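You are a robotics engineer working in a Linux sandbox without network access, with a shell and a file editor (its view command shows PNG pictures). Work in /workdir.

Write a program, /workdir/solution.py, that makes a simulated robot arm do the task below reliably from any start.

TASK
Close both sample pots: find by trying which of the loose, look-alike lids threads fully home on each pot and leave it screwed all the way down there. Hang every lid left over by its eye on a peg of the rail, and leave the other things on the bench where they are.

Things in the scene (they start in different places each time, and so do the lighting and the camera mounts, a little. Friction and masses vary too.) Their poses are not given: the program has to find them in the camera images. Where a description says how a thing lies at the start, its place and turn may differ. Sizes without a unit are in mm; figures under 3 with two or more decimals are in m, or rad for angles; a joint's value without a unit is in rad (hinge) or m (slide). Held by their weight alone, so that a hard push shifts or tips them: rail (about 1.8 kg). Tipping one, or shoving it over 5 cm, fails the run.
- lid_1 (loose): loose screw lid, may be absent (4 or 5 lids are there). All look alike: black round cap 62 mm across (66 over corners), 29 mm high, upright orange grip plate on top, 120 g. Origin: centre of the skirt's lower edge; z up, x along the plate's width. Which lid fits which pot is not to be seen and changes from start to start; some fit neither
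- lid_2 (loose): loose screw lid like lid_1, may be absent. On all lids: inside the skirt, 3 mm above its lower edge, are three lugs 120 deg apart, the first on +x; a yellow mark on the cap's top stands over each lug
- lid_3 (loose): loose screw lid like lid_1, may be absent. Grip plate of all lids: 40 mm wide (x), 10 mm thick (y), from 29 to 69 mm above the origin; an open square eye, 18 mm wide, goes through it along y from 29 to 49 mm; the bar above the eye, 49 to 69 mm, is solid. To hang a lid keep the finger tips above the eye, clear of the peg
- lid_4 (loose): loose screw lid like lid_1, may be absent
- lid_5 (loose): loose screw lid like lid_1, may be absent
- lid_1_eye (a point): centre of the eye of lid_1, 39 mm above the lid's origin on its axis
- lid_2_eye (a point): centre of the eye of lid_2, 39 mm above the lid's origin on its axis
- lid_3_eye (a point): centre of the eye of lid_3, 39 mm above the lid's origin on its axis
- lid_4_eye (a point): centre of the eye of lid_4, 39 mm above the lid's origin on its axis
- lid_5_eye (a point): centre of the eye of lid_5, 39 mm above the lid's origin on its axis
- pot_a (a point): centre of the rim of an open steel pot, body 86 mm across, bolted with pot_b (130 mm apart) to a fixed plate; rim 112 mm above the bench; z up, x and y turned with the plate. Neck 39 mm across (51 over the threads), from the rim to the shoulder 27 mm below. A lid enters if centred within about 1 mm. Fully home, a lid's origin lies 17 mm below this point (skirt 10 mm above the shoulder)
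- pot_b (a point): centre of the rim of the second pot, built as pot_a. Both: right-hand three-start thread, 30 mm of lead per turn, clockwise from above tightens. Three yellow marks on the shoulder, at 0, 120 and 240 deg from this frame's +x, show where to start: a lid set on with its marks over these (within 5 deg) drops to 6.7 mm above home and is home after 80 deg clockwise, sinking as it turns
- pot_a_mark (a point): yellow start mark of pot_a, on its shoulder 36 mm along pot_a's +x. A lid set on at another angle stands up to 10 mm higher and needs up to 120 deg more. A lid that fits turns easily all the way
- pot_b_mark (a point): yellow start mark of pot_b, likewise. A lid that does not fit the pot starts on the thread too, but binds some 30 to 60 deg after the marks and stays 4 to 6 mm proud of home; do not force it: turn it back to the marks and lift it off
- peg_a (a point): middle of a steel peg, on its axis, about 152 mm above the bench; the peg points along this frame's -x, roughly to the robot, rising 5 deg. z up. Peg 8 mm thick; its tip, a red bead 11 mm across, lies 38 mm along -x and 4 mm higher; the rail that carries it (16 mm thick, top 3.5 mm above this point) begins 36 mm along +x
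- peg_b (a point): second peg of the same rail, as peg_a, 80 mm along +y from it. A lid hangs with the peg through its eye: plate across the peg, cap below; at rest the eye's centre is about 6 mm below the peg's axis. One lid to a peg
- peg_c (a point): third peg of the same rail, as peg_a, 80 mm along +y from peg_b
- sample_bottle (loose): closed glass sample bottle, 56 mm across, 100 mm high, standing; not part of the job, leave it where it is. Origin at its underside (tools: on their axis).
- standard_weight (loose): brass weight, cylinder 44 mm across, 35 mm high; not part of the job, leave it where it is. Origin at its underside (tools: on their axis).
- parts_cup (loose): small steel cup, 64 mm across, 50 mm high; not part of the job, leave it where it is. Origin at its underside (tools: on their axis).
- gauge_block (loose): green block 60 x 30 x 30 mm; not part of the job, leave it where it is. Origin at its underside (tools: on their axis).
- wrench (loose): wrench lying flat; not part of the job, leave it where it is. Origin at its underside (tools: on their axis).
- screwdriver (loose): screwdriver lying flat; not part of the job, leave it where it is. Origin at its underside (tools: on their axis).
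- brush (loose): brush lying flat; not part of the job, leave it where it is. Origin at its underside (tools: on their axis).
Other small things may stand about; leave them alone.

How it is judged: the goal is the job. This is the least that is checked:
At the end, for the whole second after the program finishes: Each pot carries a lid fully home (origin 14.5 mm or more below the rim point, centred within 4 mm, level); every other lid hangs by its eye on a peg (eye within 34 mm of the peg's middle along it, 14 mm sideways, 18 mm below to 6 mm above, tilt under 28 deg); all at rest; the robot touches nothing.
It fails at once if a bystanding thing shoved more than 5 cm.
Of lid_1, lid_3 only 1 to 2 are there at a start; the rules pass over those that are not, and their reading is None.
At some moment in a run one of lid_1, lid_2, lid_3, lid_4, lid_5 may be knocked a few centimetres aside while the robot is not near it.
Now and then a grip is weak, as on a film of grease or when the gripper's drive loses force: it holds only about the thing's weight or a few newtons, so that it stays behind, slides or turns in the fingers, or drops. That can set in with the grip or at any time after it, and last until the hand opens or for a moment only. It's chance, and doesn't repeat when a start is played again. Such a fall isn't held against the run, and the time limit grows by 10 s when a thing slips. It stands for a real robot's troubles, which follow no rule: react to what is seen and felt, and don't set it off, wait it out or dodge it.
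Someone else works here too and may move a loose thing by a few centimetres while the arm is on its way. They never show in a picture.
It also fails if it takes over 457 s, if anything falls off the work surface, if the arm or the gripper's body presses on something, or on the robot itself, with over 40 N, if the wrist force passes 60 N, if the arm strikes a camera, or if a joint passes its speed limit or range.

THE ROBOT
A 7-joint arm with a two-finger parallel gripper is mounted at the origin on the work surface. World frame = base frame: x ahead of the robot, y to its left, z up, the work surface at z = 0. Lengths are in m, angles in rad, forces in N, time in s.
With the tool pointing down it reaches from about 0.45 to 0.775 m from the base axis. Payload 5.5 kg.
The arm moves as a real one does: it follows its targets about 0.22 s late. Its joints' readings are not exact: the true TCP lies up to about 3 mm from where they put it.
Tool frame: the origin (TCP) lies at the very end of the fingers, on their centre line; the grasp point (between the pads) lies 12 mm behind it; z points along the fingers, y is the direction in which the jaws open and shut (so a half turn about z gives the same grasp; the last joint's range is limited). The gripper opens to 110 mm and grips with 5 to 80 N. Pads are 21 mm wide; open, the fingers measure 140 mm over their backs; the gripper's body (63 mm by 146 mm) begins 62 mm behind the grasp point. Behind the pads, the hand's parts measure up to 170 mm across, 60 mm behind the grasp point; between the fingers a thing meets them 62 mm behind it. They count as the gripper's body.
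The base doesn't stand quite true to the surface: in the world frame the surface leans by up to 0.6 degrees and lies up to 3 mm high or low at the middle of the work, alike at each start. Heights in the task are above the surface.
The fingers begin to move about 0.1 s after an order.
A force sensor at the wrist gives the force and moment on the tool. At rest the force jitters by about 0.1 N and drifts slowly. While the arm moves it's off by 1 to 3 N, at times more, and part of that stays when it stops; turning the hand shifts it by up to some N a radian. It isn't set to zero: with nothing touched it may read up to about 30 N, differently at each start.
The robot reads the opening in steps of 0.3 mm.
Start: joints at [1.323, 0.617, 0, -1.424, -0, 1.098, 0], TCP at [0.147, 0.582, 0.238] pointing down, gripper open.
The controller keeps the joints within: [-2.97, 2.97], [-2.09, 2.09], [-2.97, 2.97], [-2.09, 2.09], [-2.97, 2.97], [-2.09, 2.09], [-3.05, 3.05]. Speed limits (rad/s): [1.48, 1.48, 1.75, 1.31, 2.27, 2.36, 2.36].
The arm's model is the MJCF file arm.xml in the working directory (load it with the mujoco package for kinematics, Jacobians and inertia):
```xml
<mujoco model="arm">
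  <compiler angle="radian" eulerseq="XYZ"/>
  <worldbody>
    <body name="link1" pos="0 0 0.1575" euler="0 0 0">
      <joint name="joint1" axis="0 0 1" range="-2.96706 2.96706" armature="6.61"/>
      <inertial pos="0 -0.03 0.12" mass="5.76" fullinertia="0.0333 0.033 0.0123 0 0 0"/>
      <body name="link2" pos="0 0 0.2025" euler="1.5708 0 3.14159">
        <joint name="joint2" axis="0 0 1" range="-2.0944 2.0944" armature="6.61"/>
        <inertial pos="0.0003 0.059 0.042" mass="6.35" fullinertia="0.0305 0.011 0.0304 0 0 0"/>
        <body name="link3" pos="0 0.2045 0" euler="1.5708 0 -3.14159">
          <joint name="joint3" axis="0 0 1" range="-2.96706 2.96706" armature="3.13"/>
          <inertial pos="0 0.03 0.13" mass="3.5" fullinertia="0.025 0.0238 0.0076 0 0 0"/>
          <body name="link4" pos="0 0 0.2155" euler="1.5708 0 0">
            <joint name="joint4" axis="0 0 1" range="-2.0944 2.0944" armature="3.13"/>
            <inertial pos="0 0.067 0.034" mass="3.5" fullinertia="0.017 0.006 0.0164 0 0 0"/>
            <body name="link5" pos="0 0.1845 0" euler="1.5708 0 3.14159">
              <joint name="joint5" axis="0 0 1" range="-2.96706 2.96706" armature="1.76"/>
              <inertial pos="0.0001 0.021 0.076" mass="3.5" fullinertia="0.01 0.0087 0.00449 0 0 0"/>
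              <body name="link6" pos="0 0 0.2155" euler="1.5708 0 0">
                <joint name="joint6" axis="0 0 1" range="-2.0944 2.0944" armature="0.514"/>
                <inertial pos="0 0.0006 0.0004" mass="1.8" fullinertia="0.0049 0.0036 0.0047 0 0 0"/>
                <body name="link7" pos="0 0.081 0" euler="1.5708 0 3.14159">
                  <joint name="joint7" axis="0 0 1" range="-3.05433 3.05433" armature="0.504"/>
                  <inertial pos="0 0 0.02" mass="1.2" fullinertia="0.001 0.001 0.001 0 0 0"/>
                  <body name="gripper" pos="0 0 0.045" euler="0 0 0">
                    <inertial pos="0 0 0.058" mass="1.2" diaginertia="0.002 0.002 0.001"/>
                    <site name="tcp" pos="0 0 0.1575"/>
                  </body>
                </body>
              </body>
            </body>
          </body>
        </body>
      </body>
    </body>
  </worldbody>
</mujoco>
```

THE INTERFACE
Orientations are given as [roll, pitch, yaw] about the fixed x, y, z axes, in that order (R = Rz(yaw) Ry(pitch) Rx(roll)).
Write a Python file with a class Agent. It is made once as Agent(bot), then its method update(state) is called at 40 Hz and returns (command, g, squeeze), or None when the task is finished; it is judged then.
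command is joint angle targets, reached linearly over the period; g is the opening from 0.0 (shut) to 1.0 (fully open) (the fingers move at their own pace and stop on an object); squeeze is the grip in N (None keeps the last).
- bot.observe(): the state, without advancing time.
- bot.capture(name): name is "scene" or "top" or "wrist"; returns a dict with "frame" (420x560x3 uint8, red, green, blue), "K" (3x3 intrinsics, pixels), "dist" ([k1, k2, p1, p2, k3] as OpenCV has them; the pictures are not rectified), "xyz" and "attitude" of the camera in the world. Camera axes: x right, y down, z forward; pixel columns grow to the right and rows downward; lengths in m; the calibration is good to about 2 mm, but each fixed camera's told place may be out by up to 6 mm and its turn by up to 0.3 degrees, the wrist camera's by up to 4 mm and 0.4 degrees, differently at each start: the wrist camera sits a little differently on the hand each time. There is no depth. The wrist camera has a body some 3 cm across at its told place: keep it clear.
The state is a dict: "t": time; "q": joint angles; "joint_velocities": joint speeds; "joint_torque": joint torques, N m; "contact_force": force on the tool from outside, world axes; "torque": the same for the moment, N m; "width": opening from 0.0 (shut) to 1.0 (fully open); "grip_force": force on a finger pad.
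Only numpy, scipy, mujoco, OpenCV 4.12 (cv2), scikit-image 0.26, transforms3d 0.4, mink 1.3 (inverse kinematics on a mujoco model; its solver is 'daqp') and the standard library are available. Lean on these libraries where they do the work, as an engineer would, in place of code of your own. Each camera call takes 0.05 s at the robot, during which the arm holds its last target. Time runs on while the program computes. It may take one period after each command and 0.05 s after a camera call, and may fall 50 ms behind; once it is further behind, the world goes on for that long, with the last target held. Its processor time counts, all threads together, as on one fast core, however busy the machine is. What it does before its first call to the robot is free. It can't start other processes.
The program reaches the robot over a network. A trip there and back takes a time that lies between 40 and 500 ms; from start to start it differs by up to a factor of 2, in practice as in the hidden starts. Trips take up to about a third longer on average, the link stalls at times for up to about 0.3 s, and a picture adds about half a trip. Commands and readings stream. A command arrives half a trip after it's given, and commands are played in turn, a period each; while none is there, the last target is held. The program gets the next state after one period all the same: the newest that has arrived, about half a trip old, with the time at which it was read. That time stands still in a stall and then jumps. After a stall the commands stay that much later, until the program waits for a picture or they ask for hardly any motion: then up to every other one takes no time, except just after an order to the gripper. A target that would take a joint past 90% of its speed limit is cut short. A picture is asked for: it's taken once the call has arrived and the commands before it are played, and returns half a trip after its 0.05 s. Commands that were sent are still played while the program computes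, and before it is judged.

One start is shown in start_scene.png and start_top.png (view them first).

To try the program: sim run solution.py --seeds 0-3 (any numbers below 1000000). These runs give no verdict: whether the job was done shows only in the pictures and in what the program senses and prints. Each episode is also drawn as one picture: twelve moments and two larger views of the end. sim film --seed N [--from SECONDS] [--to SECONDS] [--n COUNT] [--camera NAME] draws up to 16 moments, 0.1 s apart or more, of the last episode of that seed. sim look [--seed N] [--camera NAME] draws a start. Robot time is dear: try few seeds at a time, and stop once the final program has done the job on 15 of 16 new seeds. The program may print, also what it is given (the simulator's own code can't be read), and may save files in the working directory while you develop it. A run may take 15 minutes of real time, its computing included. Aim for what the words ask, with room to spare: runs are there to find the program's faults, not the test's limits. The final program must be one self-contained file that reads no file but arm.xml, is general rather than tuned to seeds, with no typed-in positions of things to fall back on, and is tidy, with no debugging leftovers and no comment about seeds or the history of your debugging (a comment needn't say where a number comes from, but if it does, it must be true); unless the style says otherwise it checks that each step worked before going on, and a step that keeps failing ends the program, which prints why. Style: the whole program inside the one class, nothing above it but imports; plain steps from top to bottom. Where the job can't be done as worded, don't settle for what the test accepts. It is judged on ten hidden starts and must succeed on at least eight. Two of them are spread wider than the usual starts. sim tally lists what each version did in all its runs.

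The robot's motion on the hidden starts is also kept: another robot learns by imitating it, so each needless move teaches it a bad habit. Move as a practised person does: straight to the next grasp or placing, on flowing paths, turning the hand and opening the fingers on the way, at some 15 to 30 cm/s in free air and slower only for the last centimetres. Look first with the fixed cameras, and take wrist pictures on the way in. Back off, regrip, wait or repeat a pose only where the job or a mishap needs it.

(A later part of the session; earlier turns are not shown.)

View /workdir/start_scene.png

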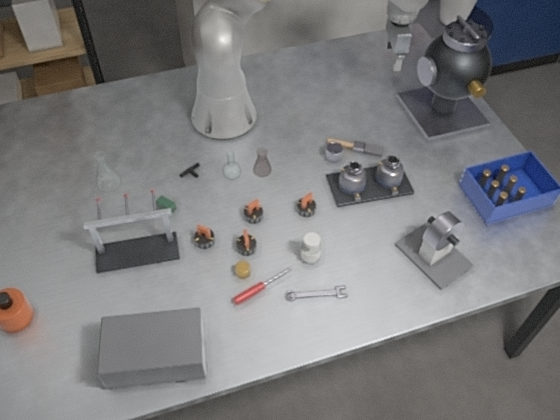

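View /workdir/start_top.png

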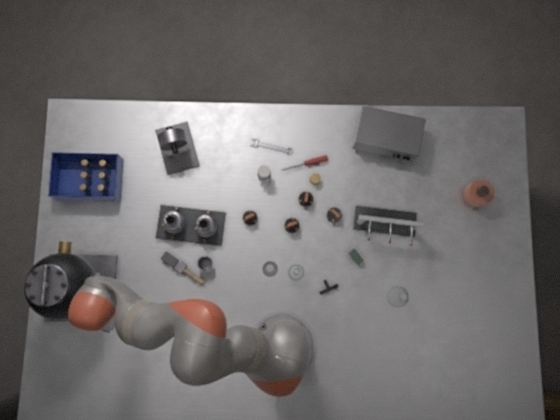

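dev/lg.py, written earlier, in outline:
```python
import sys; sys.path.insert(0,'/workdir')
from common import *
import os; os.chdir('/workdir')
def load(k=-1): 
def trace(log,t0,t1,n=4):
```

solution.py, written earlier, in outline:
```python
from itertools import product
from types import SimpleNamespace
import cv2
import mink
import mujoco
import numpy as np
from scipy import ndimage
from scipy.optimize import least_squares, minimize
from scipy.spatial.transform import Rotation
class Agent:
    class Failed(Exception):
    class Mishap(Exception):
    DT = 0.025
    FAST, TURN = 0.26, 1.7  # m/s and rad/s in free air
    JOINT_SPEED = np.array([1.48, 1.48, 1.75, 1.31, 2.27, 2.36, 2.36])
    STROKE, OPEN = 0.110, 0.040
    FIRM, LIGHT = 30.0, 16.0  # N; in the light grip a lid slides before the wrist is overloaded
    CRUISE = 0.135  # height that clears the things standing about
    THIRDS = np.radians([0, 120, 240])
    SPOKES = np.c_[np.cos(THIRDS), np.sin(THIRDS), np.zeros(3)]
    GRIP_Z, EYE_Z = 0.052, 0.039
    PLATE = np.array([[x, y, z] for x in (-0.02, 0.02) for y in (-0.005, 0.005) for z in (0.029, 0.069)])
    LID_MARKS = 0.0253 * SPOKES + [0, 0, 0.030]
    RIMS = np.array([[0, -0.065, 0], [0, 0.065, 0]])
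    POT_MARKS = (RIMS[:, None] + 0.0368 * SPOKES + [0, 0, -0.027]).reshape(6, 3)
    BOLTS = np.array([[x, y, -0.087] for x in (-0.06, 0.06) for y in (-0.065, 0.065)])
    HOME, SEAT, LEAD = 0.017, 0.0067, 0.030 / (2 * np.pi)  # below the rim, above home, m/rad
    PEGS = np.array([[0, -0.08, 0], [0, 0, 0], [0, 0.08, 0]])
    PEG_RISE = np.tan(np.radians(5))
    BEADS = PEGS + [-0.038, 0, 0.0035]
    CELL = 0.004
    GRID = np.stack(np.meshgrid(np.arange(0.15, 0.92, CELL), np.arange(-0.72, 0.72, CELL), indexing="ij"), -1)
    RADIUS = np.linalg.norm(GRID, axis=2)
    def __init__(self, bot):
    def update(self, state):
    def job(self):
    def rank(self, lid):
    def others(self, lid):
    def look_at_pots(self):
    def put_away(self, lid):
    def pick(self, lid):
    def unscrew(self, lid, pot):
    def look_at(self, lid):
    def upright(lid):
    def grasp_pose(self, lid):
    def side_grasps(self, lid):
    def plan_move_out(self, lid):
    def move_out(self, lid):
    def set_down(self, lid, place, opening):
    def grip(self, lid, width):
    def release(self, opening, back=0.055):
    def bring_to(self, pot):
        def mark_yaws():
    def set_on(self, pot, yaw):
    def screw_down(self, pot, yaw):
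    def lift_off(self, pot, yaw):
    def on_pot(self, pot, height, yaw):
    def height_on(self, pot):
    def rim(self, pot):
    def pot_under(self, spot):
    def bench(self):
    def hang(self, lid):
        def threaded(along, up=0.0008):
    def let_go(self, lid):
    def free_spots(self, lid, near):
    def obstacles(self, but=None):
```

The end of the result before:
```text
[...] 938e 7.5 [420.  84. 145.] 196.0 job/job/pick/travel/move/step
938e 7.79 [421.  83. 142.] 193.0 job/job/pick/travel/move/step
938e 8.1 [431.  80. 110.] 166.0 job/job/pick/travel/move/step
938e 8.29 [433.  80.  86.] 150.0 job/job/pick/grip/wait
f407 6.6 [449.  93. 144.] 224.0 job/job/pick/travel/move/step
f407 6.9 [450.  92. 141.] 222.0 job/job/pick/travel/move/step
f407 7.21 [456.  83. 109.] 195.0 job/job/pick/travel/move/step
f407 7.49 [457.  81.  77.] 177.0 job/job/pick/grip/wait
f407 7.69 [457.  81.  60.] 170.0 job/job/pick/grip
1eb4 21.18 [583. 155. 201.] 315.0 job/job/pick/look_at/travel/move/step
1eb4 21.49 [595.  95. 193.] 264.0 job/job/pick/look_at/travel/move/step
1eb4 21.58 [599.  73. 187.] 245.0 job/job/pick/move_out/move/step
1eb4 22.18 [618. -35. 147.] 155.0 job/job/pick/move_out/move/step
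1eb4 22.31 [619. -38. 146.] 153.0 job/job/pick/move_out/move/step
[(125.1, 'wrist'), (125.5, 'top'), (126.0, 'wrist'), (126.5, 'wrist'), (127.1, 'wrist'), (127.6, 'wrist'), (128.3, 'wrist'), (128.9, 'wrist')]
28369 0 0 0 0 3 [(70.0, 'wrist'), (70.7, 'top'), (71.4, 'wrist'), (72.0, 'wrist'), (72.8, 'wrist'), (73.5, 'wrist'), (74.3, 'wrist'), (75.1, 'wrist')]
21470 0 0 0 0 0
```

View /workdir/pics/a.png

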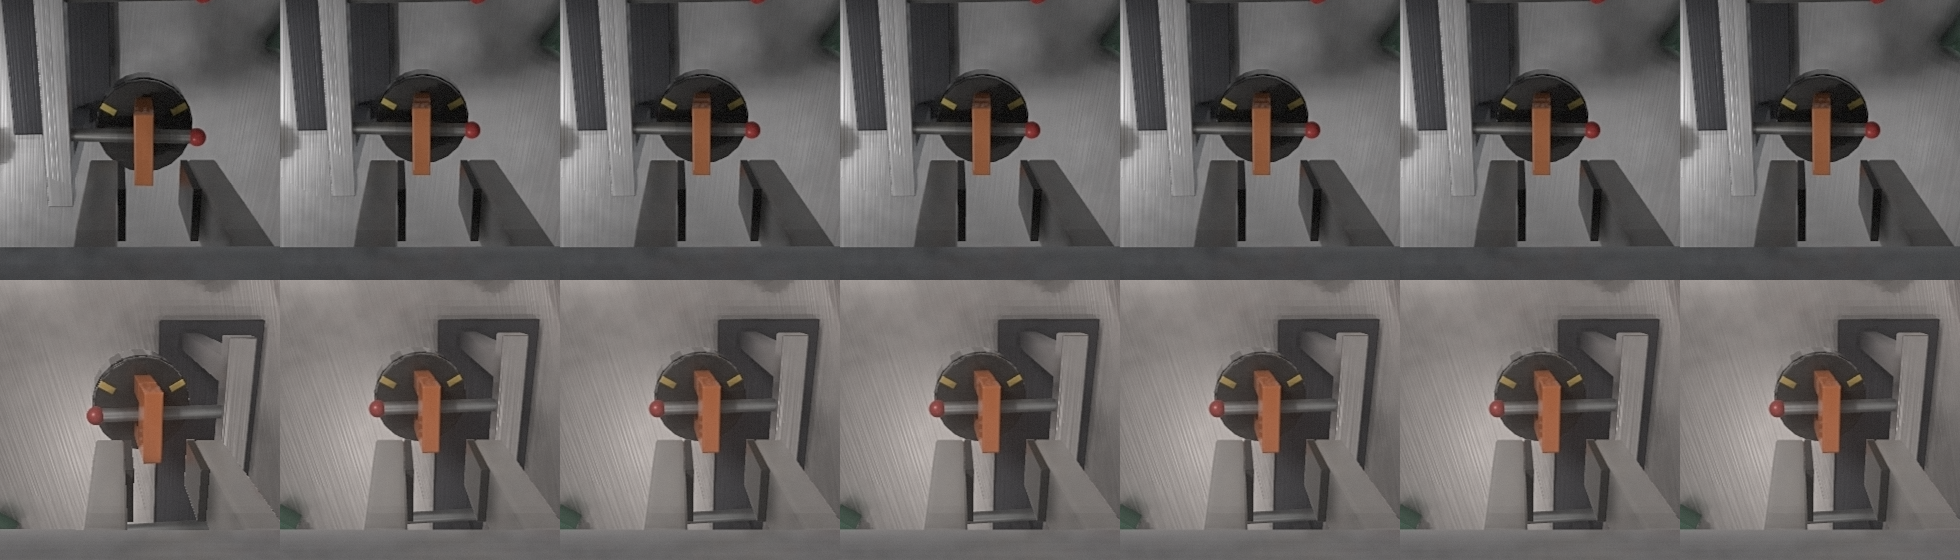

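```bash
cd /workdir && cat dev/common.py dev/d.py; python -c "
import sys; sys.path.insert(0,'dev')
from lg import *
fs=sorted(glob.glob('data/start_*.pkl'))
d=pickle.load(open(fs[0],'rb')); print(type(d), d.keys() if isinstance(d,dict) else len(d))
"
```

View /workdir/pics/b.png

```text
import numpy as np, mujoco, cv2, pickle, glob
from scipy.spatial.transform import Rotation as Rot
m=mujoco.MjModel.from_xml_path('/workdir/arm.xml'); d=mujoco.MjData(m)
def fk(q):
    d.qpos[:]=q; mujoco.mj_kinematics(m,d); return d.site_xpos[0].copy(), d.site_xmat[0].reshape(3,3).copy()
def camR(c): return Rot.from_euler('xyz',c['attitude']).as_matrix()
def proj(c,P):
    R=camR(c); X=(np.atleast_2d(P)-c['xyz'])@R
    return cv2.projectPoints(X,np.zeros(3),np.zeros(3),c['K'],c['dist'])[0].reshape(-1,2)
def back(c,uv,z):
    n=cv2.undistortPoints(np.array(uv,float).reshape(-1,1,2),c['K'],c['dist']).reshape(-1,2)
    r=np.c_[n,np.ones(len(n))]@camR(c).T
    return c['xyz']+r*((z-c['xyz'][2])/r[:,2:])
def save(name,rgb): cv2.imwrite('/workdir/pics/'+name,np.ascontiguousarray(rgb[...,::-1]))
np.set_printoptions(precision=4,suppress=True,linewidth=160)
from lg import *
from solution import Agent
import time,collections
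from types import SimpleNamespace as NS
class Bot:
    def __init__(s,o): s.o=o
    def capture(s,n): return s.o[n]
    def observe(s): return s.o['st']
rng=np.random.default_rng(0); C=collections.Counter(); tm=[]
for i,f in enumerate(sorted(glob.glob('/workdir/data/start_*'))):
    o=pickle.load(open(f,'rb')); a=Agent(Bot(o)); a.state=o['st']; a.q=o['st']['q']; a.pose=a.measured_pose(); a.survey(); L=a.lids
    for k in range(14):
        loc=[rng.uniform(-.10,-.025),rng.uniform(-.10,.16),0]; p=a.apply(a.rail,loc); p[2]=0
        if np.hypot(*p[:2])<.43: continue
        l=NS(frame=a.frame(p,yaw=rng.uniform(0,6.28)),tried=[],mishaps=0); a.lids=[l]+[x for x in L if np.linalg.norm(x.frame[:3,3]-p)>.085][:4]
        a.pose=np.r_[p[:2],.18,np.pi,0]; a.q=a.solve(a.pose,np.array([0,.6,0,-1.4,0,1.1,0]),30)
        if a.grasp_pose(l) is not None: C['plain']+=1; continue
        t=time.process_time()
        try: c,_,w=a.plan_move_out(l); C[(w,round(abs(np.degrees(c[2][4]))))]+=1
        except a.Failed as e: n=len(list(a.side_grasps(l))); C['fail']+=1; print(i,np.array(loc[:2]),'r %.2f'%np.hypot(*p[:2]),'grasps',n,len(a.floor),str(e)[:20])
        tm.append(time.process_time()-t)
print(sorted(C.items(),key=str),np.percentile(tm,[50,90,100]))
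<class 'dict'> dict_keys(['st', 'scene', 'top', 'wrist'])
```

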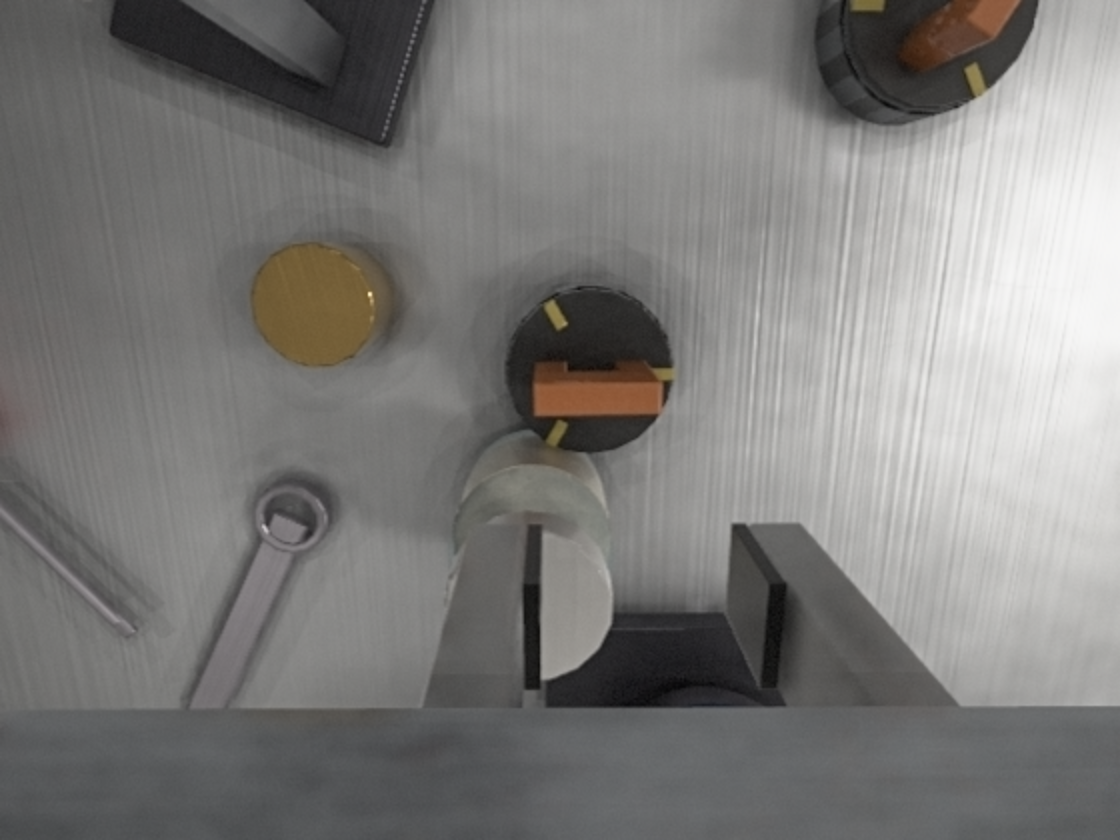

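```bash
cd /workdir/dev && cat > f.py <<'E'
from lg import *
from solution import Agent
class Bot:
    def __init__(s,o): s.o=o
    def capture(s,n): return s.o[n]
    def observe(s): return s.o['st']
ims=[]
for i,f in enumerate(sorted(glob.glob('/workdir/data/start_*'))[:12]):
    o=pickle.load(open(f,'rb')); a=Agent(Bot(o)); a.state=o['st']; a.q=o['st']['q']; a.pose=a.measured_pose()
    v=a.snap('top'); im=a.plan_view(v,v.rgb,0.1)[30:180,60:310]
    ims.append(cv2.resize(np.clip(im*150/np.median(im),0,255).astype(np.uint8),None,fx=2.5,fy=2.5,interpolation=cv2.INTER_CUBIC))
print(o['top']['xyz'],o['scene']['xyz'])
save('a.png',np.vstack([np.hstack(ims[r:r+3]) for r in range(0,12,3)]))
E
python f.py
```

View /workdir/pics/a.png

```text
[0.1605 0.0023 2.3303] [ 1.5116 -0.3081  1.4499]
```

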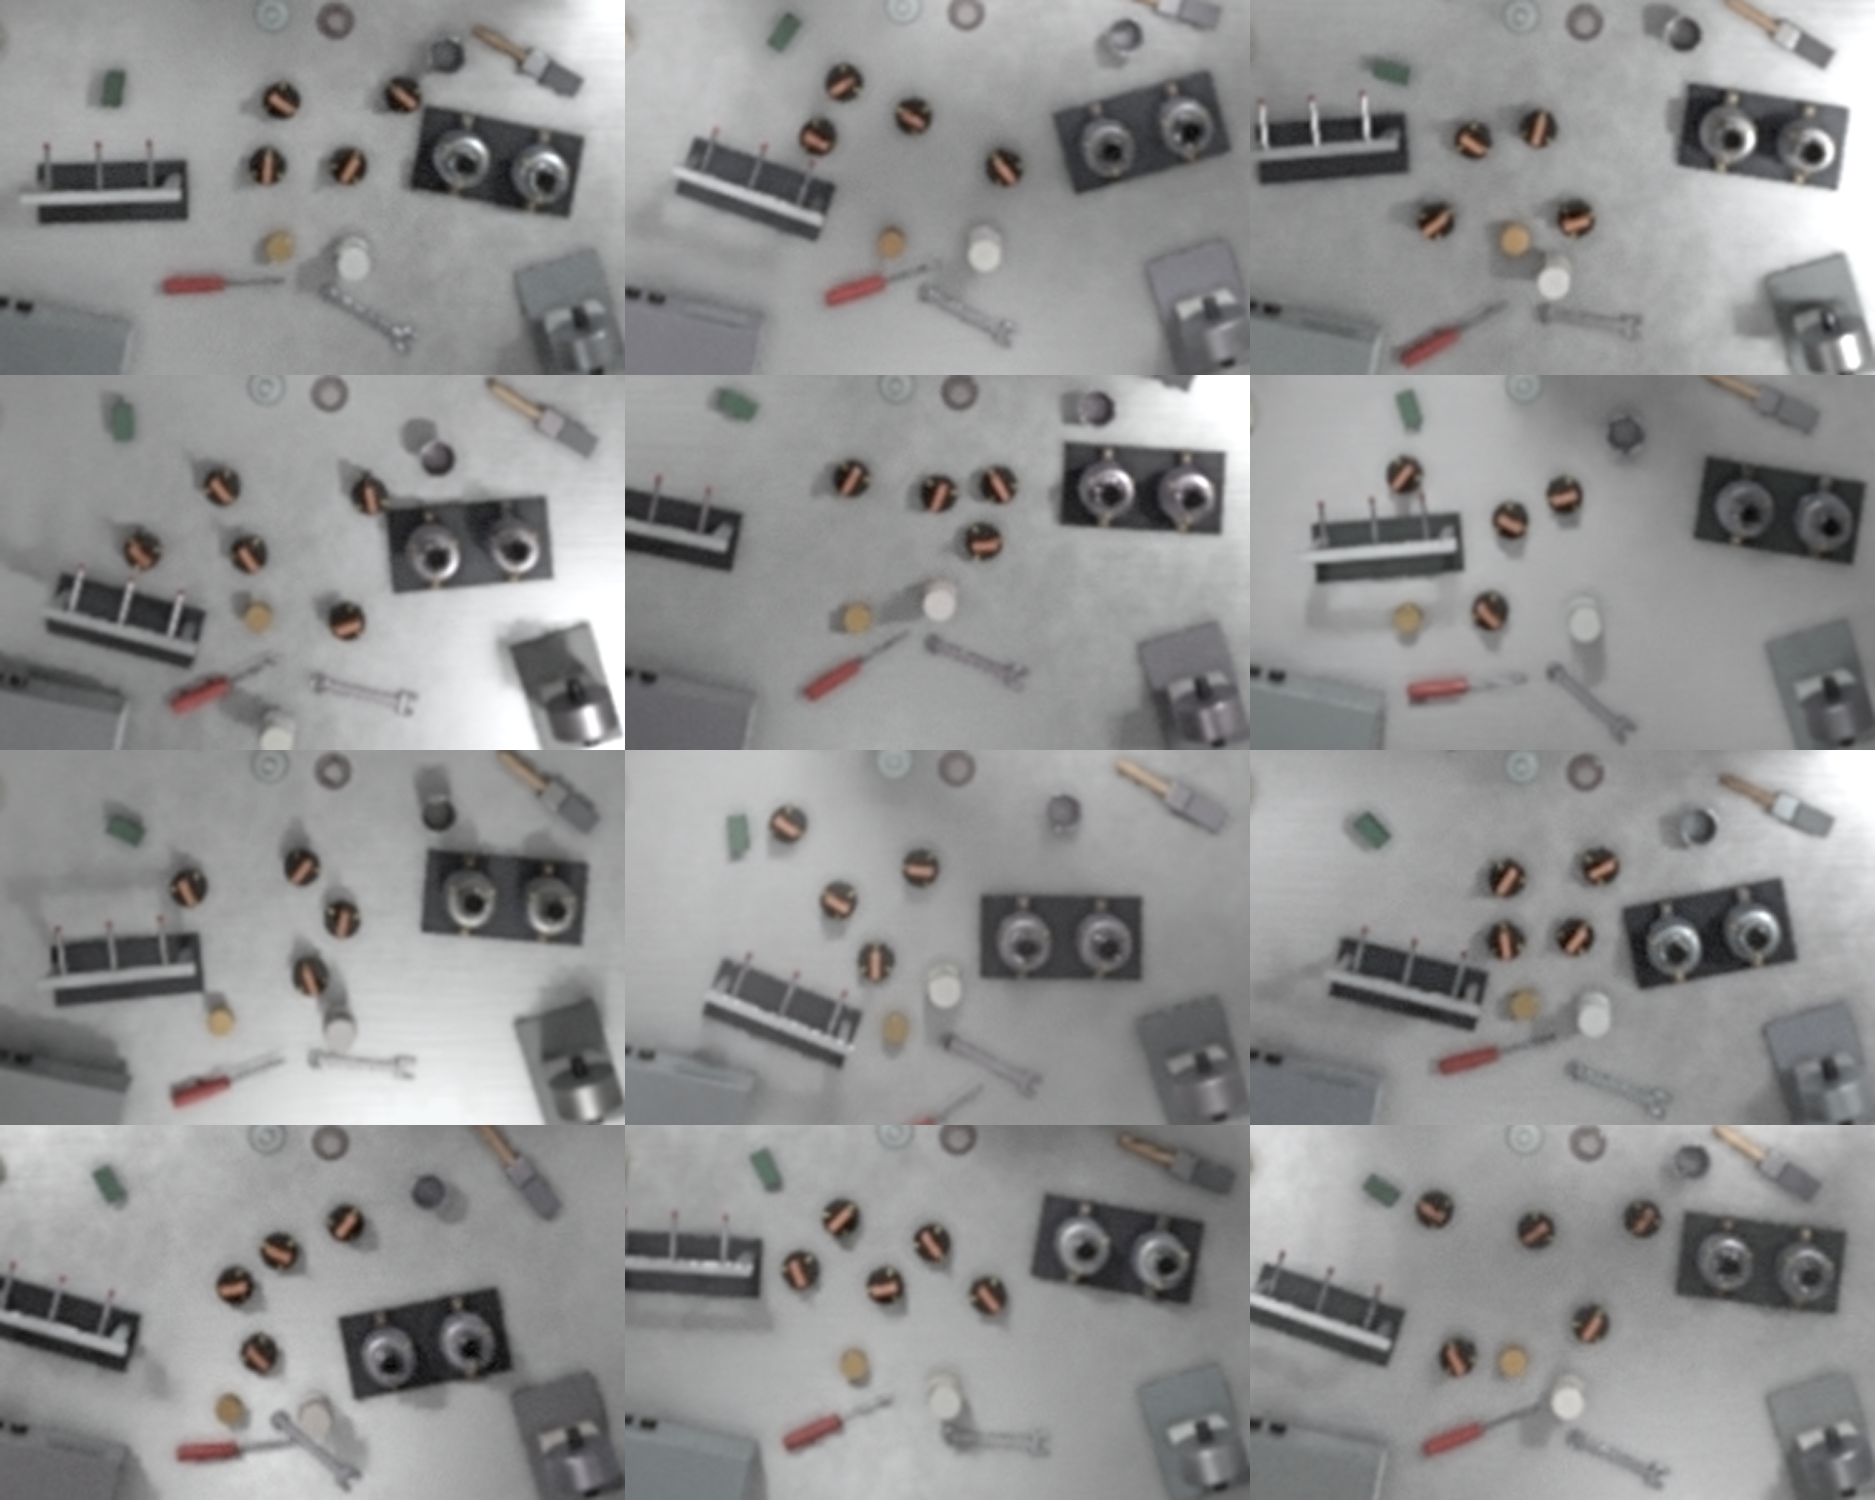

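```bash
cd /workdir/dev && cat > f.py <<'E'
from lg import *
from solution import Agent
from scipy import ndimage
class Bot:
    def __init__(s,o): s.o=o
    def capture(s,n): return s.o[n]
    def observe(s): return s.o['st']
ims=[]
for i,f in enumerate(sorted(glob.glob('/workdir/data/start_*'))):
    o=pickle.load(open(f,'rb')); a=Agent(Bot(o)); a.state=o['st']; a.q=o['st']['q']; a.pose=a.measured_pose(); a.survey(); self=a
    view=v=a.snap('top')
    light=self.plan_view(view,np.log(view.rgb.min(2)+10),0.1)
    def around(r): return np.array([np.roll(light,np.round(r/self.CELL*self.heading(an)).astype(int),(0,1)) for an in np.arange(16)*np.pi/8])
    inside,outside=around(0.018),around(0.032)
    score=np.median(abs(inside-outside),0)-2*inside.std(0)
    score*= (light>np.median(light)-0.25)&(abs(self.RADIUS-0.6)<0.2)&(self.GRID[...,0]>.3)
    c=np.unravel_index(score.argmax(),score.shape); s2=(score*(np.linalg.norm(self.GRID-self.GRID[c],axis=2)>.05)).max()
    print(i,self.GRID[c],round(score[c],3),round(s2,3))
    im=a.plan_view(v,v.rgb,0.1); im=np.clip(im*150/np.median(im),0,255).astype(np.uint8); cv2.circle(im,(int(c[1]),int(c[0])),10,(255,0,0),1)
    ims.append(cv2.resize(im[30:190,60:310],None,fx=1.6,fy=1.6,interpolation=cv2.INTER_CUBIC))
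save('a.png',np.vstack([np.hstack(ims[r:r+4]) for r in range(0,24,4)]))
E
python f.py
```

View /workdir/pics/a.png

```text
0 [0.47  0.168] 0.228 0.222
1 [0.678 0.096] 0.225 0.186
2 [0.462 0.452] 0.539 0.293
3 [0.45  0.224] 0.251 0.218
4 [0.638 0.02 ] 0.209 0.176
5 [ 0.518 -0.284] 0.282 0.219
6 [ 0.33 -0.52] 0.184 0.149
7 [ 0.602 -0.08 ] 0.238 0.208
8 [0.386 0.424] 0.309 0.223
9 [0.626 0.12 ] 0.352 0.311
10 [0.446 0.232] 0.33 0.287
11 [0.714 0.028] 0.233 0.175
12 [0.49 0.24] 0.48 0.223
13 [0.542 0.352] 0.407 0.177
14 [ 0.518 -0.42 ] 0.228 0.169
15 [ 0.33  -0.508] 0.205 0.173
16 [ 0.382 -0.18 ] 0.249 0.192
17 [0.358 0.428] 0.253 0.218
18 [0.438 0.244] 0.263 0.219
19 [ 0.526 -0.292] 0.307 0.293
20 [0.494 0.228] 0.363 0.298
21 [0.622 0.088] 0.199 0.188
22 [ 0.514 -0.372] 0.211 0.179
23 [0.398 0.268] 0.214 0.151
```

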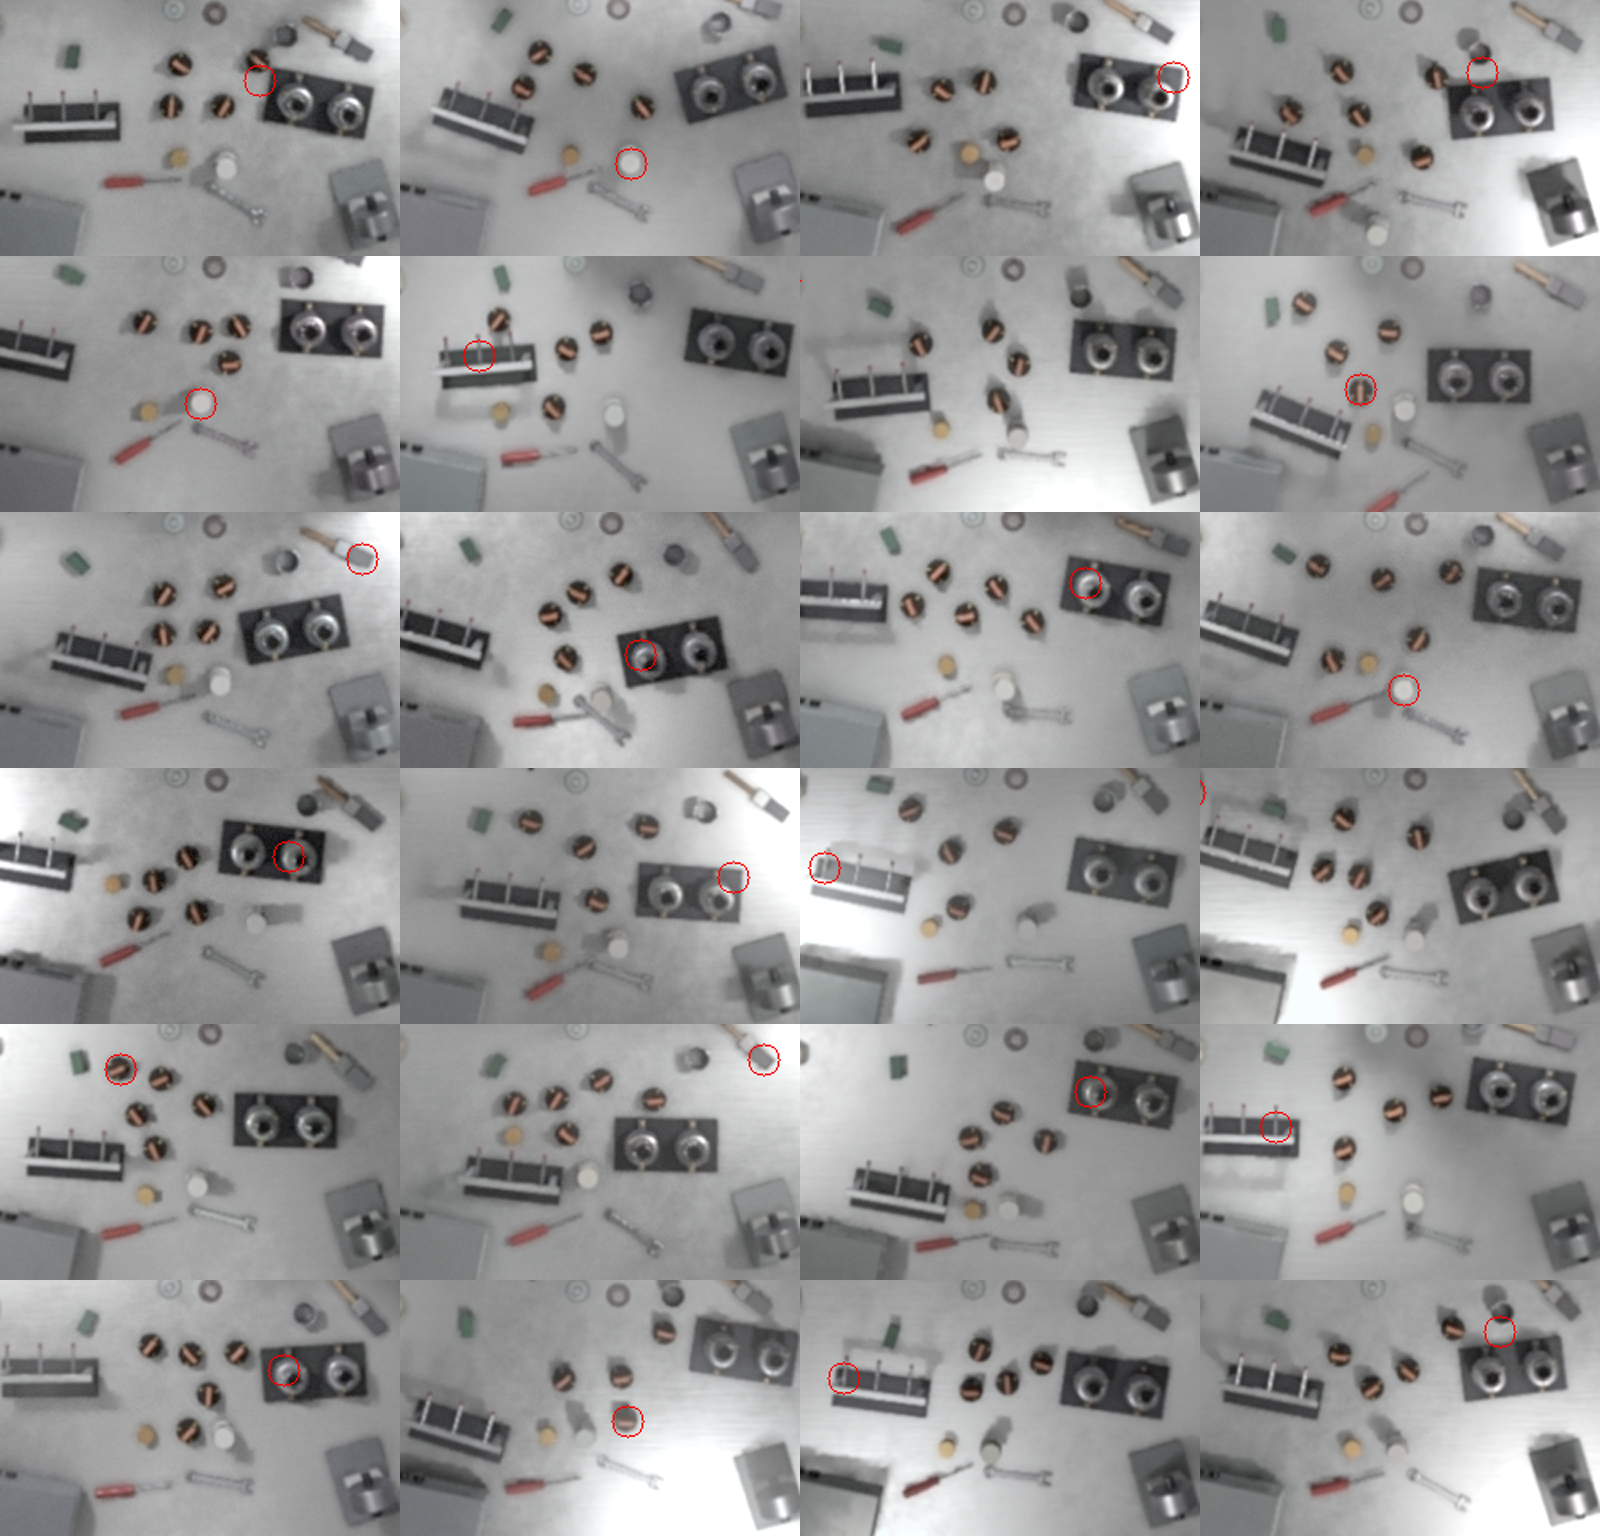

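```bash
cd /workdir/dev && python - <<'E'
s=open('f.py').read()
i=s.index("    light="); j=s.index("    c=np.unr")
s=s[:i]+'''    light=self.plan_view(view,np.log(view.rgb.mean(2)+10),0.1)
    gx,gy=np.gradient(cv2.GaussianBlur(light,(0,0),0.7))
    edge=(gx+1j*gy)**2; edge/=abs(edge)+0.012**2
    u,w=self.CELL*np.mgrid[-9:10,-9:10]
    k=self.ring(u,w,0.022,0.030)*np.exp(-2j*np.arctan2(w,u)); inner=self.ring(u,w,0,0.017)
    score=ndimage.correlate(edge.real,k.real)/abs(k).sum()-ndimage.correlate(edge.imag,k.imag)/abs(k).sum()-0.7*ndimage.correlate(abs(edge),inner/inner.sum())
    r,g,b=cv2.split(self.plan_view(view,view.rgb,0.1))
    score*= (r-b<0.15*r)&(abs(self.RADIUS-0.6)<0.22)&(self.GRID[...,0]>.3)
'''+s[j:]
open('f.py','w').write(s)
E
python f.py
```

View /workdir/pics/a.png

```text
0 [0.69  0.084] 0.668 0.278
1 [0.678 0.096] 0.669 0.427
2 [0.722 0.004] 0.704 0.473
3 [ 0.326 -0.536] 0.439 0.319
4 [0.638 0.024] 0.684 0.251
5 [0.666 0.056] 0.599 0.554
6 [ 0.33  -0.524] 0.378 0.304
7 [0.654 0.032] 0.706 0.547
8 [0.702 0.072] 0.623 0.327
9 [ 0.334 -0.52 ] 0.6 0.372
10 [ 0.33  -0.516] 0.729 0.438
11 [0.714 0.028] 0.687 0.35
12 [0.658 0.156] 0.381 0.332
13 [0.722 0.064] 0.667 0.316
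14 [ 0.326 -0.508] 0.55 0.423
15 [ 0.326 -0.512] 0.607 0.337
16 [0.674 0.012] 0.667 0.393
17 [ 0.654 -0.012] 0.705 0.396
18 [0.734 0.04 ] 0.466 0.345
19 [0.714 0.052] 0.751 0.582
20 [0.662 0.08 ] 0.665 0.657
21 [ 0.334 -0.512] 0.389 0.33
22 [ 0.326 -0.516] 0.547 0.314
23 [ 0.322 -0.528] 0.353 0.317
```

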